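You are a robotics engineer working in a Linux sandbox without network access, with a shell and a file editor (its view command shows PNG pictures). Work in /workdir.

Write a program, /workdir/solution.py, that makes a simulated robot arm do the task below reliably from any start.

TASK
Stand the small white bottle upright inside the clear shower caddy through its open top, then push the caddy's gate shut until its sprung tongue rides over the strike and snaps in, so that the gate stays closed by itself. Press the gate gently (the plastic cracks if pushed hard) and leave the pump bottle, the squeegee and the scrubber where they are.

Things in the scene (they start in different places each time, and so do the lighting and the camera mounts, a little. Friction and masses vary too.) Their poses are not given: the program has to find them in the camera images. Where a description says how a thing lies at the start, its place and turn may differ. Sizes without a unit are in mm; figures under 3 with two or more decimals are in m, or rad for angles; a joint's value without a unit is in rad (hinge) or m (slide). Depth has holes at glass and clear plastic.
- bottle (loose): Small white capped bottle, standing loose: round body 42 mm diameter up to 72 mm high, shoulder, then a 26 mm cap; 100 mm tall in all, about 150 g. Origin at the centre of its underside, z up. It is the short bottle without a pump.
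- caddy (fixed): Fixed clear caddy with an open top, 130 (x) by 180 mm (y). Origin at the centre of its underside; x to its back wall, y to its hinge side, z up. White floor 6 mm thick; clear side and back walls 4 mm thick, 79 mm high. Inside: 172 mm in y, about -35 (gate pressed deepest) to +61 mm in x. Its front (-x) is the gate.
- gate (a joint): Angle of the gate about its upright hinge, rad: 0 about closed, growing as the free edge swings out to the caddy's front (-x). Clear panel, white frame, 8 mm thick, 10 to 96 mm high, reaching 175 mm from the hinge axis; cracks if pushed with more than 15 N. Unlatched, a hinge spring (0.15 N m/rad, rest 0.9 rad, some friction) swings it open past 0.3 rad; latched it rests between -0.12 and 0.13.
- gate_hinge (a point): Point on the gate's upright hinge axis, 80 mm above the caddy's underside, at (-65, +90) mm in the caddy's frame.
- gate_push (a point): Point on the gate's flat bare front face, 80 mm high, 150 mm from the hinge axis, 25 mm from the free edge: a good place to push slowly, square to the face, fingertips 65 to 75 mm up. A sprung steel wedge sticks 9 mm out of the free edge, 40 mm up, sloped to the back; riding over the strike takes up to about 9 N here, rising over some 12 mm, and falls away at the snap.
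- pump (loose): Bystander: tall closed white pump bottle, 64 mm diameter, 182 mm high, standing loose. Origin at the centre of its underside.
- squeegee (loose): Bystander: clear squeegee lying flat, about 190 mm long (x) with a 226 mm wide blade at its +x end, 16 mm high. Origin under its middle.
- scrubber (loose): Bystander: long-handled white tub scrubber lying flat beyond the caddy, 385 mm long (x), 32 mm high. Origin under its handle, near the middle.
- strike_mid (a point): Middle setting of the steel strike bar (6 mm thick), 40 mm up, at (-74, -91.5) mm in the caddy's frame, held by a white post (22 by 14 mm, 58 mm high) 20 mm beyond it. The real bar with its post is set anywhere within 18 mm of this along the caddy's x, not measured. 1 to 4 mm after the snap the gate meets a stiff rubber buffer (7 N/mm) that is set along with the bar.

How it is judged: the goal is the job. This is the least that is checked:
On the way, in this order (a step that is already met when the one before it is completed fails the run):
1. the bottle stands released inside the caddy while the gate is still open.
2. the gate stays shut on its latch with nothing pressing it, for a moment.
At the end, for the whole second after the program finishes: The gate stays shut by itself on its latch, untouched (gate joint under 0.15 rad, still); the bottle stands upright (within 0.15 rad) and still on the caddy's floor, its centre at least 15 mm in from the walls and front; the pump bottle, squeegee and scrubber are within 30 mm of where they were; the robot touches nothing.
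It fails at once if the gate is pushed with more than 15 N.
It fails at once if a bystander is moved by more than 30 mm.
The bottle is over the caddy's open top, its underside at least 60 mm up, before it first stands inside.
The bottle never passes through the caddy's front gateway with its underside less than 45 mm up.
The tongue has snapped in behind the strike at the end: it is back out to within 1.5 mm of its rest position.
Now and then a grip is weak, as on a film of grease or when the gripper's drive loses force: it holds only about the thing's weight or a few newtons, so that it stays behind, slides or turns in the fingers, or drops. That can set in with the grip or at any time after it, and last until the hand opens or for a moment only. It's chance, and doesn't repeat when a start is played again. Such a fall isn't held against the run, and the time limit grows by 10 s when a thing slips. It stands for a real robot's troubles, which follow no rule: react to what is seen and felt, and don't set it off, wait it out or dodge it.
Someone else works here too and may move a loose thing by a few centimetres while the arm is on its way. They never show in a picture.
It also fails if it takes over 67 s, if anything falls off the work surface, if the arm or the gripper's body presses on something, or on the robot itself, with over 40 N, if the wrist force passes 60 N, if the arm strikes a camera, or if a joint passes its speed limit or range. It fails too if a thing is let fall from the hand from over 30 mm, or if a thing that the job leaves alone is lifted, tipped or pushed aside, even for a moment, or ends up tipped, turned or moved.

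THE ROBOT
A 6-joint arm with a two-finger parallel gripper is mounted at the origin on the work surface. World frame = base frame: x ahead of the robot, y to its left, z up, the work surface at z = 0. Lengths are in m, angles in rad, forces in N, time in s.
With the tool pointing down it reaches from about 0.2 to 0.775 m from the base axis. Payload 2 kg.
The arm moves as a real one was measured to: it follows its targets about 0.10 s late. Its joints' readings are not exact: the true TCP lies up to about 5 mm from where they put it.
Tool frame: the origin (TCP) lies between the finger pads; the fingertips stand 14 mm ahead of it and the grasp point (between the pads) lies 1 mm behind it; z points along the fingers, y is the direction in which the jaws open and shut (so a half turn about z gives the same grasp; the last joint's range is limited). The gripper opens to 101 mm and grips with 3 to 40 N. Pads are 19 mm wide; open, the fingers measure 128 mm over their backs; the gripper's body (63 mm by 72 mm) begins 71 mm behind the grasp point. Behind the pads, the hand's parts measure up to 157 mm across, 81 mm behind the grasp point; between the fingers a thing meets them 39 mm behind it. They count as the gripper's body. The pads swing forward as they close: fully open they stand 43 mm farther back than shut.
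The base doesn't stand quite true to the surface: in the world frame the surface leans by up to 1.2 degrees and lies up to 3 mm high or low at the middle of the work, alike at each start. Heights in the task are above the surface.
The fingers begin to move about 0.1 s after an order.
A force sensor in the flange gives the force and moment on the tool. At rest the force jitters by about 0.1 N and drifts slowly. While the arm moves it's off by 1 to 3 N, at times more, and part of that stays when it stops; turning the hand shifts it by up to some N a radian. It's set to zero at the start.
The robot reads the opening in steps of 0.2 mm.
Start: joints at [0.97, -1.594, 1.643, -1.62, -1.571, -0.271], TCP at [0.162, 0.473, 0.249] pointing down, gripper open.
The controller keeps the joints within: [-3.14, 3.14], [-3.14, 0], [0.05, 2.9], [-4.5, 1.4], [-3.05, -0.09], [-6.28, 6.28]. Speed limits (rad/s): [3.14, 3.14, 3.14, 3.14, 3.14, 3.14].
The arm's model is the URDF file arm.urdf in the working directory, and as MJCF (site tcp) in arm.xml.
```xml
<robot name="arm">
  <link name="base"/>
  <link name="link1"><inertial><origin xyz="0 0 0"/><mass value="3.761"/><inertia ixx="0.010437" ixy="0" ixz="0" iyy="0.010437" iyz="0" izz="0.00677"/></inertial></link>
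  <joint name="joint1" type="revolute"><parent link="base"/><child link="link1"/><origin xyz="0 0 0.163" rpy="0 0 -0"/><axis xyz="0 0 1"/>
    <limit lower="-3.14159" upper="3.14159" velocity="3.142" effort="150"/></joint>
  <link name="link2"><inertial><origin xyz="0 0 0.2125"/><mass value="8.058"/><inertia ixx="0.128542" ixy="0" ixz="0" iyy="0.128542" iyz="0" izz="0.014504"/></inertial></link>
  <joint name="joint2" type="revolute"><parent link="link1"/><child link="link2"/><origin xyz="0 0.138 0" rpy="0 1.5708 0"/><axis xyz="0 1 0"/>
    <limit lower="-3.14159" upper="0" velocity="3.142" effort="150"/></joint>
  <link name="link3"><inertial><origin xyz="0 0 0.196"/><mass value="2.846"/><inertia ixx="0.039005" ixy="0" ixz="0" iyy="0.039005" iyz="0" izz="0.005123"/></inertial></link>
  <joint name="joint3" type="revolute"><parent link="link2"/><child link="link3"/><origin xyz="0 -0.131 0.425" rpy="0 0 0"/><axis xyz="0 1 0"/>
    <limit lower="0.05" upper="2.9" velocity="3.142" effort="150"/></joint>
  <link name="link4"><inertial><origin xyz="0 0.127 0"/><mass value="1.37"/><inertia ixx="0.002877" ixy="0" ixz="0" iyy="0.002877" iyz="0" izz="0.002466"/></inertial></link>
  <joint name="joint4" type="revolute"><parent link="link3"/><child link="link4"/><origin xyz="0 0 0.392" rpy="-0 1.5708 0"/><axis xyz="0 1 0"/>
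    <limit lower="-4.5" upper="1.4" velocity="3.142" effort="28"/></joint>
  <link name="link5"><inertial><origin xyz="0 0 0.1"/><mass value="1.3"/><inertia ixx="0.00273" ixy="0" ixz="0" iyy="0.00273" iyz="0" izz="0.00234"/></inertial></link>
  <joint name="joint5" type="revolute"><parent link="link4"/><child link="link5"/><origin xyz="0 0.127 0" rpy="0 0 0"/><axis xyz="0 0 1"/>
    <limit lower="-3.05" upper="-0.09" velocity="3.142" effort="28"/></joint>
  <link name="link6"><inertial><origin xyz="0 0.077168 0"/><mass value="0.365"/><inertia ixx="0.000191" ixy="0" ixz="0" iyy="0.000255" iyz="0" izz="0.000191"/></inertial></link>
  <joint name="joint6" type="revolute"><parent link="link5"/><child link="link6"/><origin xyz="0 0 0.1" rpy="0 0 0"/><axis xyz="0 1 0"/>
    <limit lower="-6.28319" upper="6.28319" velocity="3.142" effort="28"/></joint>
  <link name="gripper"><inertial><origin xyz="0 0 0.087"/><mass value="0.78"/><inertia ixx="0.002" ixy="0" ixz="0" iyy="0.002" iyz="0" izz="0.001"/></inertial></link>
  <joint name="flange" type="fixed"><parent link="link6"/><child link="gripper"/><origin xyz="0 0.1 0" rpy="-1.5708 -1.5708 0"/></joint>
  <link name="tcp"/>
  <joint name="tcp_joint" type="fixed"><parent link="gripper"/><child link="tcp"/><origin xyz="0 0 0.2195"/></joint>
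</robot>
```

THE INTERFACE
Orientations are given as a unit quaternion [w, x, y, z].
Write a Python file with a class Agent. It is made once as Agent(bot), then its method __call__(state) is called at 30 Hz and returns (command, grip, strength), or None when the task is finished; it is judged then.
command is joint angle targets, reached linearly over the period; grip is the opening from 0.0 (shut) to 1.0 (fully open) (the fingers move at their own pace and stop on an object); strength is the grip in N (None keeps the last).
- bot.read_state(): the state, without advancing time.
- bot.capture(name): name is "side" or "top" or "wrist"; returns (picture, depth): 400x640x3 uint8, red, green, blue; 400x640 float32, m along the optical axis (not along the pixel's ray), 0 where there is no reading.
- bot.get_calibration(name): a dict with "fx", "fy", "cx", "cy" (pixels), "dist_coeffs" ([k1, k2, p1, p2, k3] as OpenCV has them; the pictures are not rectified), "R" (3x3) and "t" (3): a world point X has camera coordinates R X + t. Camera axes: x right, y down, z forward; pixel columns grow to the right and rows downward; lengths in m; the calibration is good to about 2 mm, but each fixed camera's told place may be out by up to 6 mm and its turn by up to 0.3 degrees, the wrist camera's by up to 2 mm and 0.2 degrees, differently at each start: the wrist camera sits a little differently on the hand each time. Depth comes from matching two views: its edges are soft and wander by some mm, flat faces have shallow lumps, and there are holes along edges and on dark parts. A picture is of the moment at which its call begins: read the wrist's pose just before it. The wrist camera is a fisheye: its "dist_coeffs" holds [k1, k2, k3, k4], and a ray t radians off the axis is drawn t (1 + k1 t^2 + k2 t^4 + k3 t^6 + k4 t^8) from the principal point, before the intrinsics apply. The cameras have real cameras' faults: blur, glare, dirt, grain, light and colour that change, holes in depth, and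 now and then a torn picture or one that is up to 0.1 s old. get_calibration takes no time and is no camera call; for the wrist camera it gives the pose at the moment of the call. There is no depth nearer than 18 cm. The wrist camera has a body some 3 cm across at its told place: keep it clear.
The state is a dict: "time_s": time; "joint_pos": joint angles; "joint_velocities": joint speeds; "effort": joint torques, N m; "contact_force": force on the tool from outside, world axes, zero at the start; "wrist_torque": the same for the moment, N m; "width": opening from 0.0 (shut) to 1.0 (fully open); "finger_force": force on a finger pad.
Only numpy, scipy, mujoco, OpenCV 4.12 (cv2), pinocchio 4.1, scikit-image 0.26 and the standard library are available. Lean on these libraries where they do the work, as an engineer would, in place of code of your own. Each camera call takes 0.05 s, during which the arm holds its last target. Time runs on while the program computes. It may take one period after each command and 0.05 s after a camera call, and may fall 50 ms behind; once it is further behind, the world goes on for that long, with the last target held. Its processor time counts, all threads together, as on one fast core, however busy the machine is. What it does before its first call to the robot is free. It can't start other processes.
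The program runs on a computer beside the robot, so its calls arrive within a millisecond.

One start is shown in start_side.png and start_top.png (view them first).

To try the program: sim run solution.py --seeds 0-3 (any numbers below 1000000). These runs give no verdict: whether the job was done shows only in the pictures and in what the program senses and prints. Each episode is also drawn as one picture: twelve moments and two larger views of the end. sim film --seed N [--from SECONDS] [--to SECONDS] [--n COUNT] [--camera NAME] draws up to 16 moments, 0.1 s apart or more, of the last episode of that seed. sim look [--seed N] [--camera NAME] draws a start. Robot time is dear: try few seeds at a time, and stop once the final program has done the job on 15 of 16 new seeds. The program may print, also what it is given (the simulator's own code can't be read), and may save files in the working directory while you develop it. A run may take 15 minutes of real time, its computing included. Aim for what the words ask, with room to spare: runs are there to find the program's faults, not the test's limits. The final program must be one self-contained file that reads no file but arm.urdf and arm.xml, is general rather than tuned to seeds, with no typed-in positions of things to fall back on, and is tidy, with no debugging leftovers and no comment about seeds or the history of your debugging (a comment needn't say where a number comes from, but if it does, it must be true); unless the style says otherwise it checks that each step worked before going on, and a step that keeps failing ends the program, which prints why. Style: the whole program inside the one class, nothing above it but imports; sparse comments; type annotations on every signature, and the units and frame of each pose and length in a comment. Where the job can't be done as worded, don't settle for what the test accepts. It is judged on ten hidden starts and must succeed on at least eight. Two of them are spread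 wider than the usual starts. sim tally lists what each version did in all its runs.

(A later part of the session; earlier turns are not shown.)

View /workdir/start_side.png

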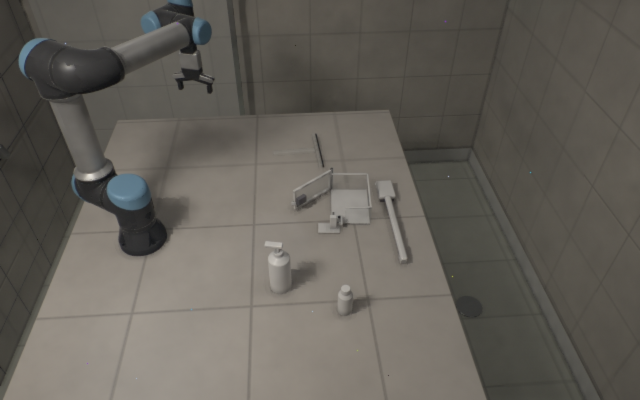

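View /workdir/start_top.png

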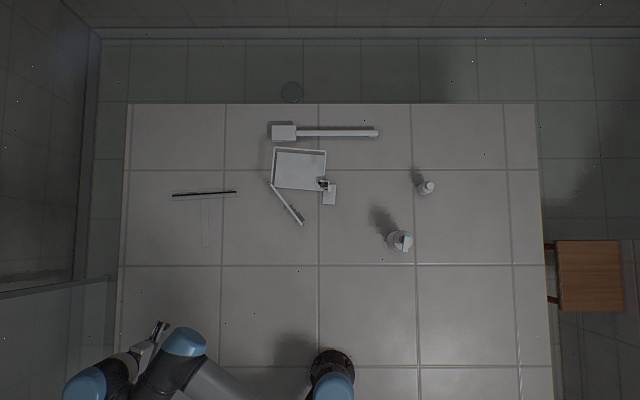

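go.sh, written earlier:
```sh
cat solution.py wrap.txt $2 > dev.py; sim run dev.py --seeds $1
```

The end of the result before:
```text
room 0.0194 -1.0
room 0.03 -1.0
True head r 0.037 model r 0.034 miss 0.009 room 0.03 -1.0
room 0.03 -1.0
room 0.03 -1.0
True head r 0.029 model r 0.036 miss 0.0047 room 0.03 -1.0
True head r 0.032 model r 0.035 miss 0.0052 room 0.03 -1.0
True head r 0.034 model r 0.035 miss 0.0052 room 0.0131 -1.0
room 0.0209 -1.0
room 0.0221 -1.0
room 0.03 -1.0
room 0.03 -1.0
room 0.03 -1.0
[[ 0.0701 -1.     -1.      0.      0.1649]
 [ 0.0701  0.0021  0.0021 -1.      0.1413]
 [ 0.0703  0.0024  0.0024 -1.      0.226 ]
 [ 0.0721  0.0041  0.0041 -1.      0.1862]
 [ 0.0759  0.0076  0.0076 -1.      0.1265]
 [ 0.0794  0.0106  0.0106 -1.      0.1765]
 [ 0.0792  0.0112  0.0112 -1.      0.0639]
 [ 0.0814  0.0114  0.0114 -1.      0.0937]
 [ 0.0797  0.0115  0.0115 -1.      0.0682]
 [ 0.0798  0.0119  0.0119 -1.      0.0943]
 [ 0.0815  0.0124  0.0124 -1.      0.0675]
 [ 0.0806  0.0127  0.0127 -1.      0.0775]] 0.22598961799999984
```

```bash
cd /workdir; sim run solution.py --seeds 100-103; sim run solution.py --seeds 104-107; sed -n 1,300p solution.py
```

```text
seed 100: ran (33.58 s, 0.78 s of it while the program computed)
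  peaks (forces smoothed over 0.04 s; joint_speed as a share of its limit): {'wrist_N': 9.31, 'joint_speed': 0.56}
  printed:
    Done: the bottle stands in the caddy and the gate is latched.
seed 101: ran (31.71 s, 0.64 s of it while the program computed)
  peaks (forces smoothed over 0.04 s; joint_speed as a share of its limit): {'wrist_N': 6.79, 'joint_speed': 0.51}
  printed:
    Done: the bottle stands in the caddy and the gate is latched.
seed 102: ran (32.05 s, 0.68 s of it while the program computed)
  peaks (forces smoothed over 0.04 s; joint_speed as a share of its limit): {'wrist_N': 7.92, 'joint_speed': 0.52}; upsets: ['bottle was moved 26 mm at 3.7 s']
  printed:
    Done: the bottle stands in the caddy and the gate is latched.
seed 103: ran (32.11 s, 0.74 s of it while the program computed)
  peaks (forces smoothed over 0.04 s; joint_speed as a share of its limit): {'wrist_N': 8.23, 'joint_speed': 0.45}; upsets: ['bottle was moved 18 mm at 3.5 s']
  printed:
    Done: the bottle stands in the caddy and the gate is latched.
seed 100 drawn, picture: /workdir/pics/film_26_100.png
seed 101 drawn, picture: /workdir/pics/film_26_101.png
seed 102 drawn, picture: /workdir/pics/film_26_102.png
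seed 103 drawn, picture: /workdir/pics/film_26_103.png
4 run
seed 104: ran (31.81 s, 0.71 s of it while the program computed)
  peaks (forces smoothed over 0.04 s; joint_speed as a share of its limit): {'wrist_N': 7.99, 'joint_speed': 0.55}
  printed:
    Done: the bottle stands in the caddy and the gate is latched.
seed 105: ran (32.22 s, 0.76 s of it while the program computed)
  peaks (forces smoothed over 0.04 s; joint_speed as a share of its limit): {'wrist_N': 8.31, 'joint_speed': 0.51}; upsets: ['bottle was moved 29 mm at 4.7 s']
  printed:
    Done: the bottle stands in the caddy and the gate is latched.
seed 106: ran (32.41 s, 0.71 s of it while the program computed)
  peaks (forces smoothed over 0.04 s; joint_speed as a share of its limit): {'wrist_N': 7.9, 'joint_speed': 0.48}
  printed:
    Done: the bottle stands in the caddy and the gate is latched.
seed 107: ran (32.61 s, 0.71 s of it while the program computed)
  peaks (forces smoothed over 0.04 s; joint_speed as a share of its limit): {'wrist_N': 7.2, 'joint_speed': 0.52}
  printed:
    Done: the bottle stands in the caddy and the gate is latched.
seed 104 drawn, picture: /workdir/pics/film_30_104.png
seed 105 drawn, picture: /workdir/pics/film_30_105.png
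seed 106 drawn, picture: /workdir/pics/film_30_106.png
seed 107 drawn, picture: /workdir/pics/film_30_107.png
4 run
from collections.abc import Callable, Generator
from itertools import product
from typing import Any, NamedTuple

import cv2
import mujoco
import numpy as np
from scipy import ndimage
from scipy.optimize import least_squares
from scipy.spatial import cKDTree
from scipy.spatial.transform import Rotation


class Agent:
    """Stands the bottle in the caddy, then latches the gate.

    Units are m, rad, N and s. Poses are 4x4 matrices. Points and poses are in the table frame
    (the base frame levelled so that the work surface is z = 0) unless a comment names another.
    Methods that take robot time are generators which yield once per control period.
    """

    class Failure(Exception):
        """A step cannot be completed."""

    class Bottle(NamedTuple):
        base: np.ndarray  # centre of the underside, m, table frame
        axis: np.ndarray  # unit vector to the cap, table frame

    class Plan(NamedTuple):
        pick: np.ndarray  # TCP pose, m, table frame
        place: np.ndarray  # TCP pose, m, table frame
        opening: float  # jaw gap on the approach, m

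    DT = 1 / 30  # s

    # Caddy frame, m.
    RIM = np.array([[-0.065, 0.088], [0.063, 0.088], [0.063, -0.088], [-0.018, -0.088]])
    HINGE = np.array([-0.065, 0.090])
    POST = np.array([-0.074, -0.1115])  # at the strike's middle setting
    SPOTS = ((0.014, 0.005), (0.014, 0.035), (0.014, -0.030))  # where the bottle may stand
    LOOKOUTS = ((-0.11, -0.02), (-0.13, 0.02), (-0.09, -0.06))  # of the TCP, to see rim, gate and post

    # Heights above the surface, m.
    FLOOR_Z, POST_Z, RIM_Z, GATE_Z, PUMP_Z = 0.006, 0.058, 0.079, 0.096, 0.182
    TRAVEL_Z = 0.235  # of the TCP, fingertips clear of the pump bottle
    PUSH_Z = 0.084  # of the TCP, fingertips 70 mm up

    # Distances from the hinge axis, m.
    GATE_LENGTH, PUSH_RADIUS, STRIKE_RADIUS = 0.175, 0.152, 0.1815

    # Bottle frame, m: the outline as (radius, height).
    PROFILE = np.array([[0, 0], [0.021, 0], [0.021, 0.072], [0.013, 0.083], [0.013, 0.1], [0, 0.1]])
    RADIUS = 0.021

    FULL_OPENING, RELEASE_OPENING = 0.101, 0.062  # jaw gaps, m
    HOVER = 0.06  # m back along the tool's z for the last look before a grasp
    GRIP_FORCE = 30.0  # N
    PUSH_LIMIT = 10.5  # N, on top of the hinge spring's 1 N
    CREEP_SPEED = 0.004  # m/s

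    def __init__(self, bot: Any) -> None:
        cv2.setNumThreads(1)
        self.model = mujoco.MjModel.from_xml_path("arm.xml")
        self.data = mujoco.MjData(self.model)
        self.bot = bot
        self.rays = {name: self.pixel_rays(name) for name in ("top", "wrist")}
        self.state = bot.read_state()
        self.joints = np.array(self.state["joint_pos"], float)  # commanded, rad
        self.opening = self.FULL_OPENING  # commanded jaw gap, m
        self.table = np.eye(4)  # pose of the table frame, m, base frame
        self.home = self.tool()  # TCP pose out of the top camera's way, m, table frame
        self.camera = self.local(self.home, self.camera_pose("wrist")[:3, 3])  # m, tool frame
        self.caddy = np.eye(4)  # pose, m, table frame
        self.gate = 0.0  # rad
        self.strike = 0.0  # shift from the middle setting along the caddy's x, m
        self.pump = np.empty((0, 3))  # surface points, m, table frame
        self.scrubber = np.empty((0, 3))  # surface points, m, table frame
        self.bare = np.empty((0, 3))  # points seen on the bare surface, m, table frame
        self.steps = self.run()

    def __call__(self, state: dict[str, Any]) -> tuple[np.ndarray, float, float] | None:
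        self.state = state
        try:
            next(self.steps)
        except StopIteration:
            return None
        except self.Failure as why:
            print(f"Giving up: {why}.")
            return None
        return self.joints.copy(), self.opening / self.FULL_OPENING, self.GRIP_FORCE

    # ---- The job ----

    def run(self) -> Generator[None, None, None]:
        bottle = yield from self.survey()
        yield from self.measure_caddy()
        yield from self.stow_bottle(bottle)
        yield from self.shut_gate()
        bottle = yield from self.look_at_bottle()
        if bottle is None or not self.stowed(bottle):
            raise self.Failure("the gate is shut but the bottle is not seen standing inside")
        print("Done: the bottle stands in the caddy and the gate is latched.")

    def survey(self) -> Generator[None, None, Bottle]:
        """Finds everything roughly with the top camera."""
        for _ in range(4):
            points = yield from self.scan("top", 3)
            if self.locate_caddy(points) and self.locate_gate(points, 0.045) and self.locate_pump(points):
                self.locate_scrubber(points)
                self.bare = points[np.abs(points[:, 2]) < 0.012]
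                bottle = self.locate_bottle(points, 0.005)
                if bottle is not None:
                    return bottle
        raise self.Failure("the top camera does not show the caddy and both bottles")

    def measure_caddy(self) -> Generator[None, None, None]:
        for x, y in self.LOOKOUTS:
            yield from self.travel(self.caddy @ self.downward([x, y, self.TRAVEL_Z], 0.0))
            points = yield from self.scan("wrist", 3, relevel=True)
            if self.refine_caddy(points) and self.locate_gate(points) and self.locate_strike(points):
                return
        raise self.Failure("the wrist camera does not show the caddy's rim, gate and strike post")

    def stow_bottle(self, bottle: Bottle) -> Generator[None, None, None]:
        bottle = yield from self.find_bottle(bottle.base)
        for _ in range(6):
            plan = yield from self.line_up(bottle)
            if plan is not None and (yield from self.grasp(plan)):
                yield from self.carry(plan)
            bottle = yield from self.find_bottle(self.tool()[:3, 3])
            if self.stowed(bottle):
                return
            print("The bottle does not stand in the caddy yet; going for it again.")
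        raise self.Failure("the bottle could not be stood in the caddy")

    def find_bottle(self, near: np.ndarray) -> Generator[None, None, Bottle]:
        """Looks around `near` (m, table frame), then over the whole surface."""
        for _ in range(3):
            yield from self.travel(self.viewpoint(near))
            bottle = yield from self.look_at_bottle()
            if bottle is not None:
                return bottle
            yield from self.travel(self.home)
            bottle = self.locate_bottle((yield from self.scan("top", 3)), 0.005)
            if bottle is not None:
                near = bottle.base + 0.05 * bottle.axis
        raise self.Failure("the bottle is nowhere to be seen")

    def look_at_bottle(self) -> Generator[None, None, Bottle | None]:
        for _ in range(2):
            points = yield from self.scan("wrist", 2)
            self.locate_pump(points)
            bottle = self.locate_bottle(points, 0.0025)
            if bottle is not None:
                return bottle
        return None

    def line_up(self, bottle: Bottle) -> Generator[None, None, Plan | None]:
        """Hovers at the bottle until a fresh look finds it where it was expected."""
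        for _ in range(5):
            plan = self.plan_transfer(bottle)
            if plan is None:
                yield from self.roll_clear(bottle)
                return None
            self.opening = plan.opening
            yield from self.travel(self.backed_off(plan.pick, self.HOVER), bottle)
            seen = yield from self.look_at_bottle()
            if seen is None:
                return None
            shift = seen.base - bottle.base + 0.05 * (seen.axis - bottle.axis)  # of its middle, m
            if np.linalg.norm(shift) < 0.006 and seen.axis @ bottle.axis > np.cos(0.08):
                return plan._replace(pick=self.shifted(plan.pick, shift))
            bottle = seen
        return None

    def roll_clear(self, bottle: Bottle) -> Generator[None, None, None]:
        """Rolls a fallen bottle under the shut fingertips, away from whatever it lies against."""
        if abs(bottle.axis[2]) > 0.5:
            raise self.Failure("there is no room for the fingers around the bottle")
        obstacles = self.obstacles()
        middle = bottle.base + 0.036 * bottle.axis  # of the body, m
        heading = np.arctan2(bottle.axis[1], bottle.axis[0])
        across = self.pose([0, 0, 0], heading)[:3, 1]
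        away = max(across, -across, key=lambda side: cKDTree(obstacles).query(middle + 0.02 * side)[0])
        top = middle + [0, 0, self.RADIUS + 0.014]  # of the TCP with the fingertips on the body, m
        options = [self.downward(top, heading + quarter * np.pi / 2) for quarter in range(4)]
        options = [pose for pose in options if self.clearance(pose, 0.0, obstacles) > 0.005 and self.reachable(pose)]
        if not options:
            raise self.Failure("the fallen bottle cannot be reached")
        touch = min(options, key=lambda pose: self.turn(self.tool(), pose))
        self.opening = 0.0
        yield from self.travel(self.backed_off(touch, 0.012))
        rest = yield from self.lower_to_touch(touch)
        pose = self.tool()
        for _ in range(50):
            load = self.force() - rest
            if np.linalg.norm(load) > 20.0:
                break
            velocity = 0.028 * away + [0, 0, 0.0005 * (load[2] - 4.0)]  # m/s, pressing with 4 N
            pose = self.shifted(pose, velocity * self.DT)
            self.command(pose)
            yield

    def grasp(self, plan: Plan) -> Generator[None, None, bool]:
        rest = self.force()
        route = [self.backed_off(plan.pick, self.HOVER - 0.01), plan.pick]
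        blocked = yield from self.move(route, 0.05, lambda: np.linalg.norm(self.force() - rest) > 7.0)
        if not blocked:
            yield from self.set_jaws(0.0)
            if self.holding():
                return True
            yield from self.set_jaws(plan.opening)
        print("The fingers met something on the way in." if blocked else "The grip is not firm.")
        yield from self.move([self.backed_off(plan.pick, self.HOVER)], 0.2)
        return False

    def carry(self, plan: Plan) -> Generator[None, None, None]:
        place = plan.place
        if (yield from self.move(self.carry_route(plan), 0.3, lambda: not self.holding())):
            print("The bottle is slipping.")
            place = yield from self.cut_carry_short(plan)
        if not self.empty():
            yield from self.lower_to_touch(place, self.empty)
        if self.empty():
            print("The bottle is out of the hand.")
        else:
            yield from self.set_jaws(self.RELEASE_OPENING)
        yield from self.move([self.backed_off(self.tool(), self.HOVER)], 0.2)
        self.opening = self.RELEASE_OPENING

    def cut_carry_short(self, plan: Plan) -> Generator[None, None, np.ndarray]:
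        """Brings a slipping bottle over the nearest safe place and returns the TCP pose there."""
        sag = 0.048  # m, the most that it can have slid and still be held by its cap
        yield from self.set_jaws(0.0)
        here = self.tool()
        way = (here[:3, 3] - plan.pick[:3, 3]) * [1, 1, 0]  # m
        if np.linalg.norm(way) < 0.03:
            place = plan.pick
        elif self.room_on_surface(here[None, :2, 3])[0] > 0.09:
            place = self.shifted(plan.pick, way)
        else:
            place = plan.place
        height = here[2, 3]  # of the TCP, m
        if np.linalg.norm(here[:2, 3] - place[:2, 3]) > 0.03:
            height += sag
        route = [self.at_height(here, height), self.at_height(place, height),
                 self.at_height(place, min(height, place[2, 3] + sag))]
        yield from self.move(route, 0.25, self.empty)
        return place

    def lower_to_touch(self, pose: np.ndarray,
                       abort: Callable[[], bool] | None = None) -> Generator[None, None, np.ndarray]:
        """Lowers slowly through the TCP `pose` until something bears. Returns the force before, N."""
        rest = yield from self.resting_force(0.2)
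        yield from self.move([self.shifted(pose, [0, 0, -0.009])], 0.012,
                             lambda: self.force()[2] - rest[2] > 3.0 or (abort is not None and abort()))
        self.command(self.shifted(self.tool(), [0, 0, 0.001]))  # takes back the lag's overrun
        return rest

    def shut_gate(self) -> Generator[None, None, None]:
        latched = -np.arcsin(self.strike / self.STRIKE_RADIUS)  # gate angle, rad
        yield from self.look_at_gate()
        for attempt in range(3):
            snapped = yield from self.push_gate(latched, self.PUSH_LIMIT + 0.5 * attempt)
            yield from self.look_at_gate()
            if self.gate < latched + (0.025 if snapped else 0.012):
                return
            print(f"The gate stands at {self.gate:.2f} rad, not latched.")
        raise self.Failure("the gate does not latch under a safe push")

    def look_at_gate(self) -> Generator[None, None, None]:
        self.opening = self.FULL_OPENING
        for x, y in self.LOOKOUTS:
            yield from self.travel(self.caddy @ self.downward([x, y, self.TRAVEL_Z], 0.0))
            points = yield from self.scan("wrist", 2)
            self.locate_pump(points)
            if self.locate_gate(points):
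                return
        raise self.Failure("the wrist camera does not show the gate")

    def push_gate(self, latched: float, limit: float) -> Generator[None, None, bool]:
        """Swings the gate shut with at most `limit` N and lets go. Returns whether the snap was felt."""
        near = latched + 0.15  # gate angle just short of the strike, rad
        start = max(self.gate, near) + 0.14
        lift = [0, 0, self.TRAVEL_Z - self.PUSH_Z]  # m
        self.opening = 0.0
        yield from self.travel(self.shifted(self.push_pose(start), lift))
        yield from self.move([self.shifted(self.push_pose(start), [0, 0, 0.036])], 0.3)
        rest = yield from self.resting_force(0.2)

        def pressed() -> bool:
            return bool(np.linalg.norm(self.force() - rest) > 8.0)

        snapped = False
        if not (yield from self.move([self.push_pose(start)], 0.06, pressed)):
            arc = [self.push_pose(angle) for angle in np.linspace(start, near, 25)]
            yield from self.move(arc, 0.06, pressed)
            snapped = yield from self.creep_over_strike(latched, limit)
            angle = self.pushed_angle()
            yield from self.move([self.push_pose(angle + 0.04)], 0.02)
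```

```bash
cd /workdir; cat > weak.txt <<'E'

Logged=Agent
class Agent(Logged):
    n=0; over=False
    def __call__(s,st):
        r=super().__call__(st)
        if s.phase=='carry' or s.n: s.n+=1
        if s.n and s.opening>0: s.over=True
        if r and not s.over:
            if s.strike<-.01:
                if s.n==5: print('TEST stays behind')
                if 5<=s.n<12: return r[0],.44,r[2]
            else:
                k=24 if s.strike>0 else 36
                if s.n==k: print('TEST weak drive')
                if s.n>=k: return r[0],r[1],3.
        return r
E
sh go.sh 10-12 weak.txt
```

```text
seed 10: ran (35.2 s, 0.67 s of it while the program computed)
  peaks (forces smoothed over 0.04 s; joint_speed as a share of its limit): {'wrist_N': 10.81, 'joint_speed': 0.52}
  printed:
    2.7 measure_caddy [0.6107 0.0432] -0.19 gate 0.87 strike 0.0018 pump [-0.1209 -0.2809]
    4.4 look_at_bottle [-0.021  -0.4278  0.    ] 
    5.6 look_at_bottle [-0.0202 -0.4277  0.    ] 
    7.7 grasp True 0.0406 29.0
    TEST weak drive
    The bottle is slipping.
    15.1 lower_to_touch 0.0756
    17.4 look_at_bottle [0.0137 0.0043 0.006 ] 
    30.7 creep_over_strike True -0.023
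    33.3 shut_gate gate -0.026 vs -0.010
    33.8 look_at_bottle [0.0147 0.0044 0.006 ] 
    Done: the bottle stands in the caddy and the gate is latched.
    data/r_1799188766.43.pkl
seed 11: ran (38.71 s, 0.88 s of it while the program computed)
  peaks (forces smoothed over 0.04 s; joint_speed as a share of its limit): {'wrist_N': 8.48, 'joint_speed': 0.51}
  printed:
    3.0 measure_caddy [0.6959 0.0167] -0.25 gate 0.80 strike -0.0114 pump [-0.2104 -0.2852]
    4.5 look_at_bottle [-0.0144 -0.3692  0.    ] 
    5.7 look_at_bottle [-0.0136 -0.3681  0.    ] 
    7.7 grasp True 0.0406 29.6
    TEST stays behind
    The bottle is slipping.
    9.3 lower_to_touch 0.0933
    11.7 look_at_bottle [-0.0167 -0.3694  0.    ] 
    The bottle does not stand in the caddy yet; going for it again.
    12.9 look_at_bottle [-0.0156 -0.3687  0.    ] 
    14.9 grasp True 0.0406 29.6
    19.3 lower_to_touch 0.0712
    21.6 look_at_bottle [0.0147 0.0017 0.006 ] 
    34.2 creep_over_strike True -0.016
    36.9 shut_gate gate 0.058 vs 0.063
    37.3 look_at_bottle [0.0148 0.0017 0.006 ] 
    Done: the bottle stands in the caddy and the gate is latched.
    data/r_1799188770.74.pkl
seed 12: ran (33.69 s, 0.79 s of it while the program computed)
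  peaks (forces smoothed over 0.04 s; joint_speed as a share of its limit): {'wrist_N': 10.01, 'joint_speed': 0.49}
  printed:
    2.9 measure_caddy [0.6764 0.0081] -0.18 gate 0.68 strike -0.0050 pump [-0.1948 -0.2697]
    4.3 look_at_bottle [-0.0909 -0.2755  0.    ] 
    5.5 look_at_bottle [-0.0903 -0.2746  0.    ] 
    7.5 grasp True 0.0406 28.6
    TEST weak drive
    The bottle is slipping.
    14.7 lower_to_touch 0.0704
    17.0 look_at_bottle [0.0142 0.0038 0.006 ] 
    29.2 creep_over_strike True -0.011
    31.8 shut_gate gate 0.022 vs 0.028
    32.2 look_at_bottle [0.0151 0.0034 0.006 ] 
    Done: the bottle stands in the caddy and the gate is latched.
    data/r_1799188765.62.pkl
seed 10 drawn, picture: /workdir/pics/film_33_10.png
seed 11 drawn, picture: /workdir/pics/film_33_11.png
seed 12 drawn, picture: /workdir/pics/film_33_12.png
3 run
```

```bash
cd /workdir; sim run solution.py --seeds 108-111; sim run solution.py --seeds 112-115; sim tally
```

```text
seed 108: ran (31.48 s, 0.88 s of it while the program computed)
  peaks (forces smoothed over 0.04 s; joint_speed as a share of its limit): {'wrist_N': 7.61, 'joint_speed': 0.49}; upsets: ['bottle was moved 27 mm at 3.7 s']
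  printed:
    Done: the bottle stands in the caddy and the gate is latched.
seed 109: ran (32.1 s, 0.5 s of it while the program computed)
  peaks (forces smoothed over 0.04 s; joint_speed as a share of its limit): {'wrist_N': 7.27, 'joint_speed': 0.52}
  printed:
    Done: the bottle stands in the caddy and the gate is latched.
seed 110: ran (31.7 s, 0.5 s of it while the program computed)
  peaks (forces smoothed over 0.04 s; joint_speed as a share of its limit): {'wrist_N': 8.5, 'joint_speed': 0.49}
  printed:
    Done: the bottle stands in the caddy and the gate is latched.
seed 111: ran (32.42 s, 0.46 s of it while the program computed)
  peaks (forces smoothed over 0.04 s; joint_speed as a share of its limit): {'wrist_N': 7.27, 'joint_speed': 0.49}
  printed:
    Done: the bottle stands in the caddy and the gate is latched.
seed 108 drawn, picture: /workdir/pics/film_37_108.png
seed 109 drawn, picture: /workdir/pics/film_37_109.png
seed 110 drawn, picture: /workdir/pics/film_37_110.png
seed 111 drawn, picture: /workdir/pics/film_37_111.png
4 run
seed 112: ran (30.41 s, 0.68 s of it while the program computed)
  peaks (forces smoothed over 0.04 s; joint_speed as a share of its limit): {'wrist_N': 8.38, 'joint_speed': 0.5}
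  printed:
    Done: the bottle stands in the caddy and the gate is latched.
seed 113: ran (30.48 s, 0.92 s of it while the program computed)
  peaks (forces smoothed over 0.04 s; joint_speed as a share of its limit): {'wrist_N': 7.94, 'joint_speed': 0.48}
  printed:
    Done: the bottle stands in the caddy and the gate is latched.
seed 114: ran (31.17 s, 0.53 s of it while the program computed)
  peaks (forces smoothed over 0.04 s; joint_speed as a share of its limit): {'wrist_N': 7.09, 'joint_speed': 0.45}
  printed:
    Done: the bottle stands in the caddy and the gate is latched.
seed 115: ran (31.97 s, 0.61 s of it while the program computed)
  peaks (forces smoothed over 0.04 s; joint_speed as a share of its limit): {'wrist_N': 6.72, 'joint_speed': 0.61}
  printed:
    Done: the bottle stands in the caddy and the gate is latched.
seed 112 drawn, picture: /workdir/pics/film_41_112.png
seed 113 drawn, picture: /workdir/pics/film_41_113.png
seed 114 drawn, picture: /workdir/pics/film_41_114.png
seed 115 drawn, picture: /workdir/pics/film_41_115.png
4 run
version 1, collect.py: 3 runs, on seeds 2-4; peak wrist force 1 N, highest fall 0 mm, largest shift of a thing to be left alone 0 mm
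version 2, dev.py: 3 runs, on seeds 2-4; peak wrist force 25 N, highest fall 0 mm, largest shift of a thing to be left alone 0 mm
version 3, dev.py: 6 runs, on seeds 10-15; peak wrist force 8 N, highest fall 0 mm, largest shift of a thing to be left alone 0 mm
version 4, dev.py: 4 runs, on seeds 20-23; peak wrist force 8 N, highest fall 82 mm, largest shift of a thing to be left alone 2 mm
version 5, dev.py: 4 runs, on seeds 3-4,21-22; peak wrist force 10 N, highest fall 75 mm, largest shift of a thing to be left alone 0 mm
version 6, dev.py: 2 runs, on seeds 21-22; peak wrist force 12 N, highest fall 62 mm, largest shift of a thing to be left alone 0 mm
version 7, solution.py as it stands: 16 runs, on seeds 100-115; peak wrist force 9 N, highest fall 0 mm, largest shift of a thing to be left alone 0 mm
version 8, dev.py: 3 runs, on seeds 10-12; peak wrist force 11 N, highest fall 4 mm, largest shift of a thing to be left alone 0 mm
```

```bash
cd /workdir; python3 - <<'E'
import cv2,glob,numpy as np,ast
o=[]
for s in range(100,116):
    i=cv2.imread(glob.glob(f'pics/film_*_{s}.png')[0])[740:940,190:420].astype(float)
    i=cv2.resize(np.clip(i*235/np.percentile(i,99.5),0,255).astype('u1'),None,fx=2,fy=2,interpolation=cv2.INTER_CUBIC); cv2.putText(i,str(s),(5,22),0,.7,(0,0,255),2); o.append(i)
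cv2.imwrite('m.png',np.vstack([np.hstack(o[k:k+4]) for k in range(0,16,4)]))
t=ast.parse(open('solution.py').read()); print({type(n).__name__ for n in t.body})
print('unannotated',[f.name for f in ast.walk(t) if isinstance(f,ast.FunctionDef) and (f.returns is None or any(a.annotation is None and a.arg!='self' for a in f.args.args))])
E
grep -nE "pickle|open\(|TEST|#.*seed" solution.py
```

View /workdir/m.png

```text
{'Import', 'ClassDef', 'ImportFrom'}
unannotated []
```

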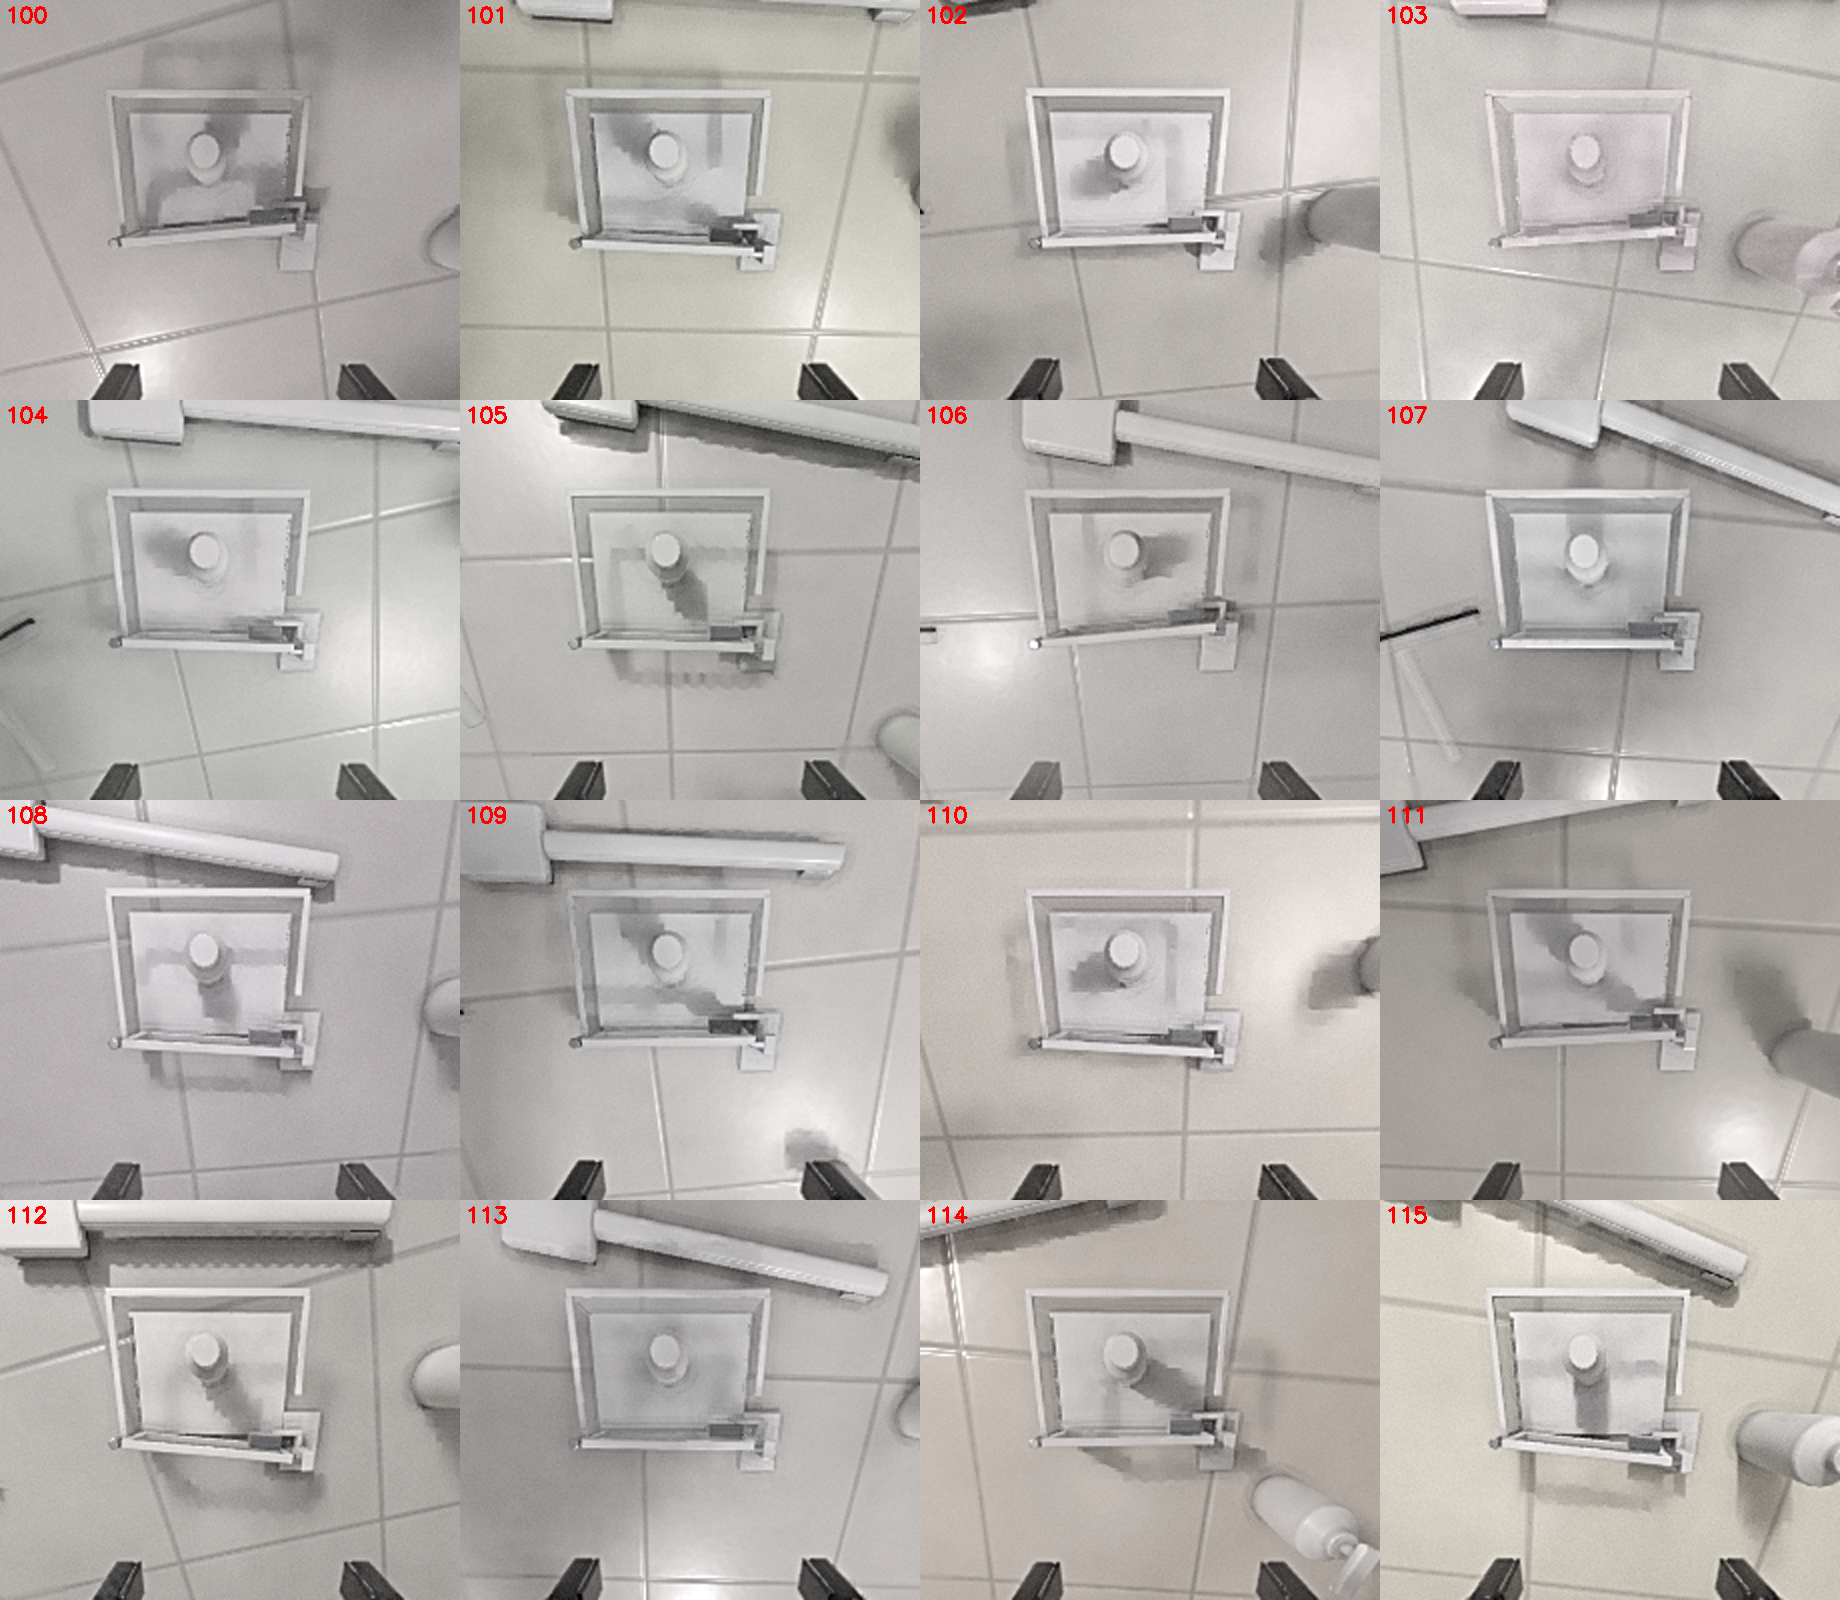

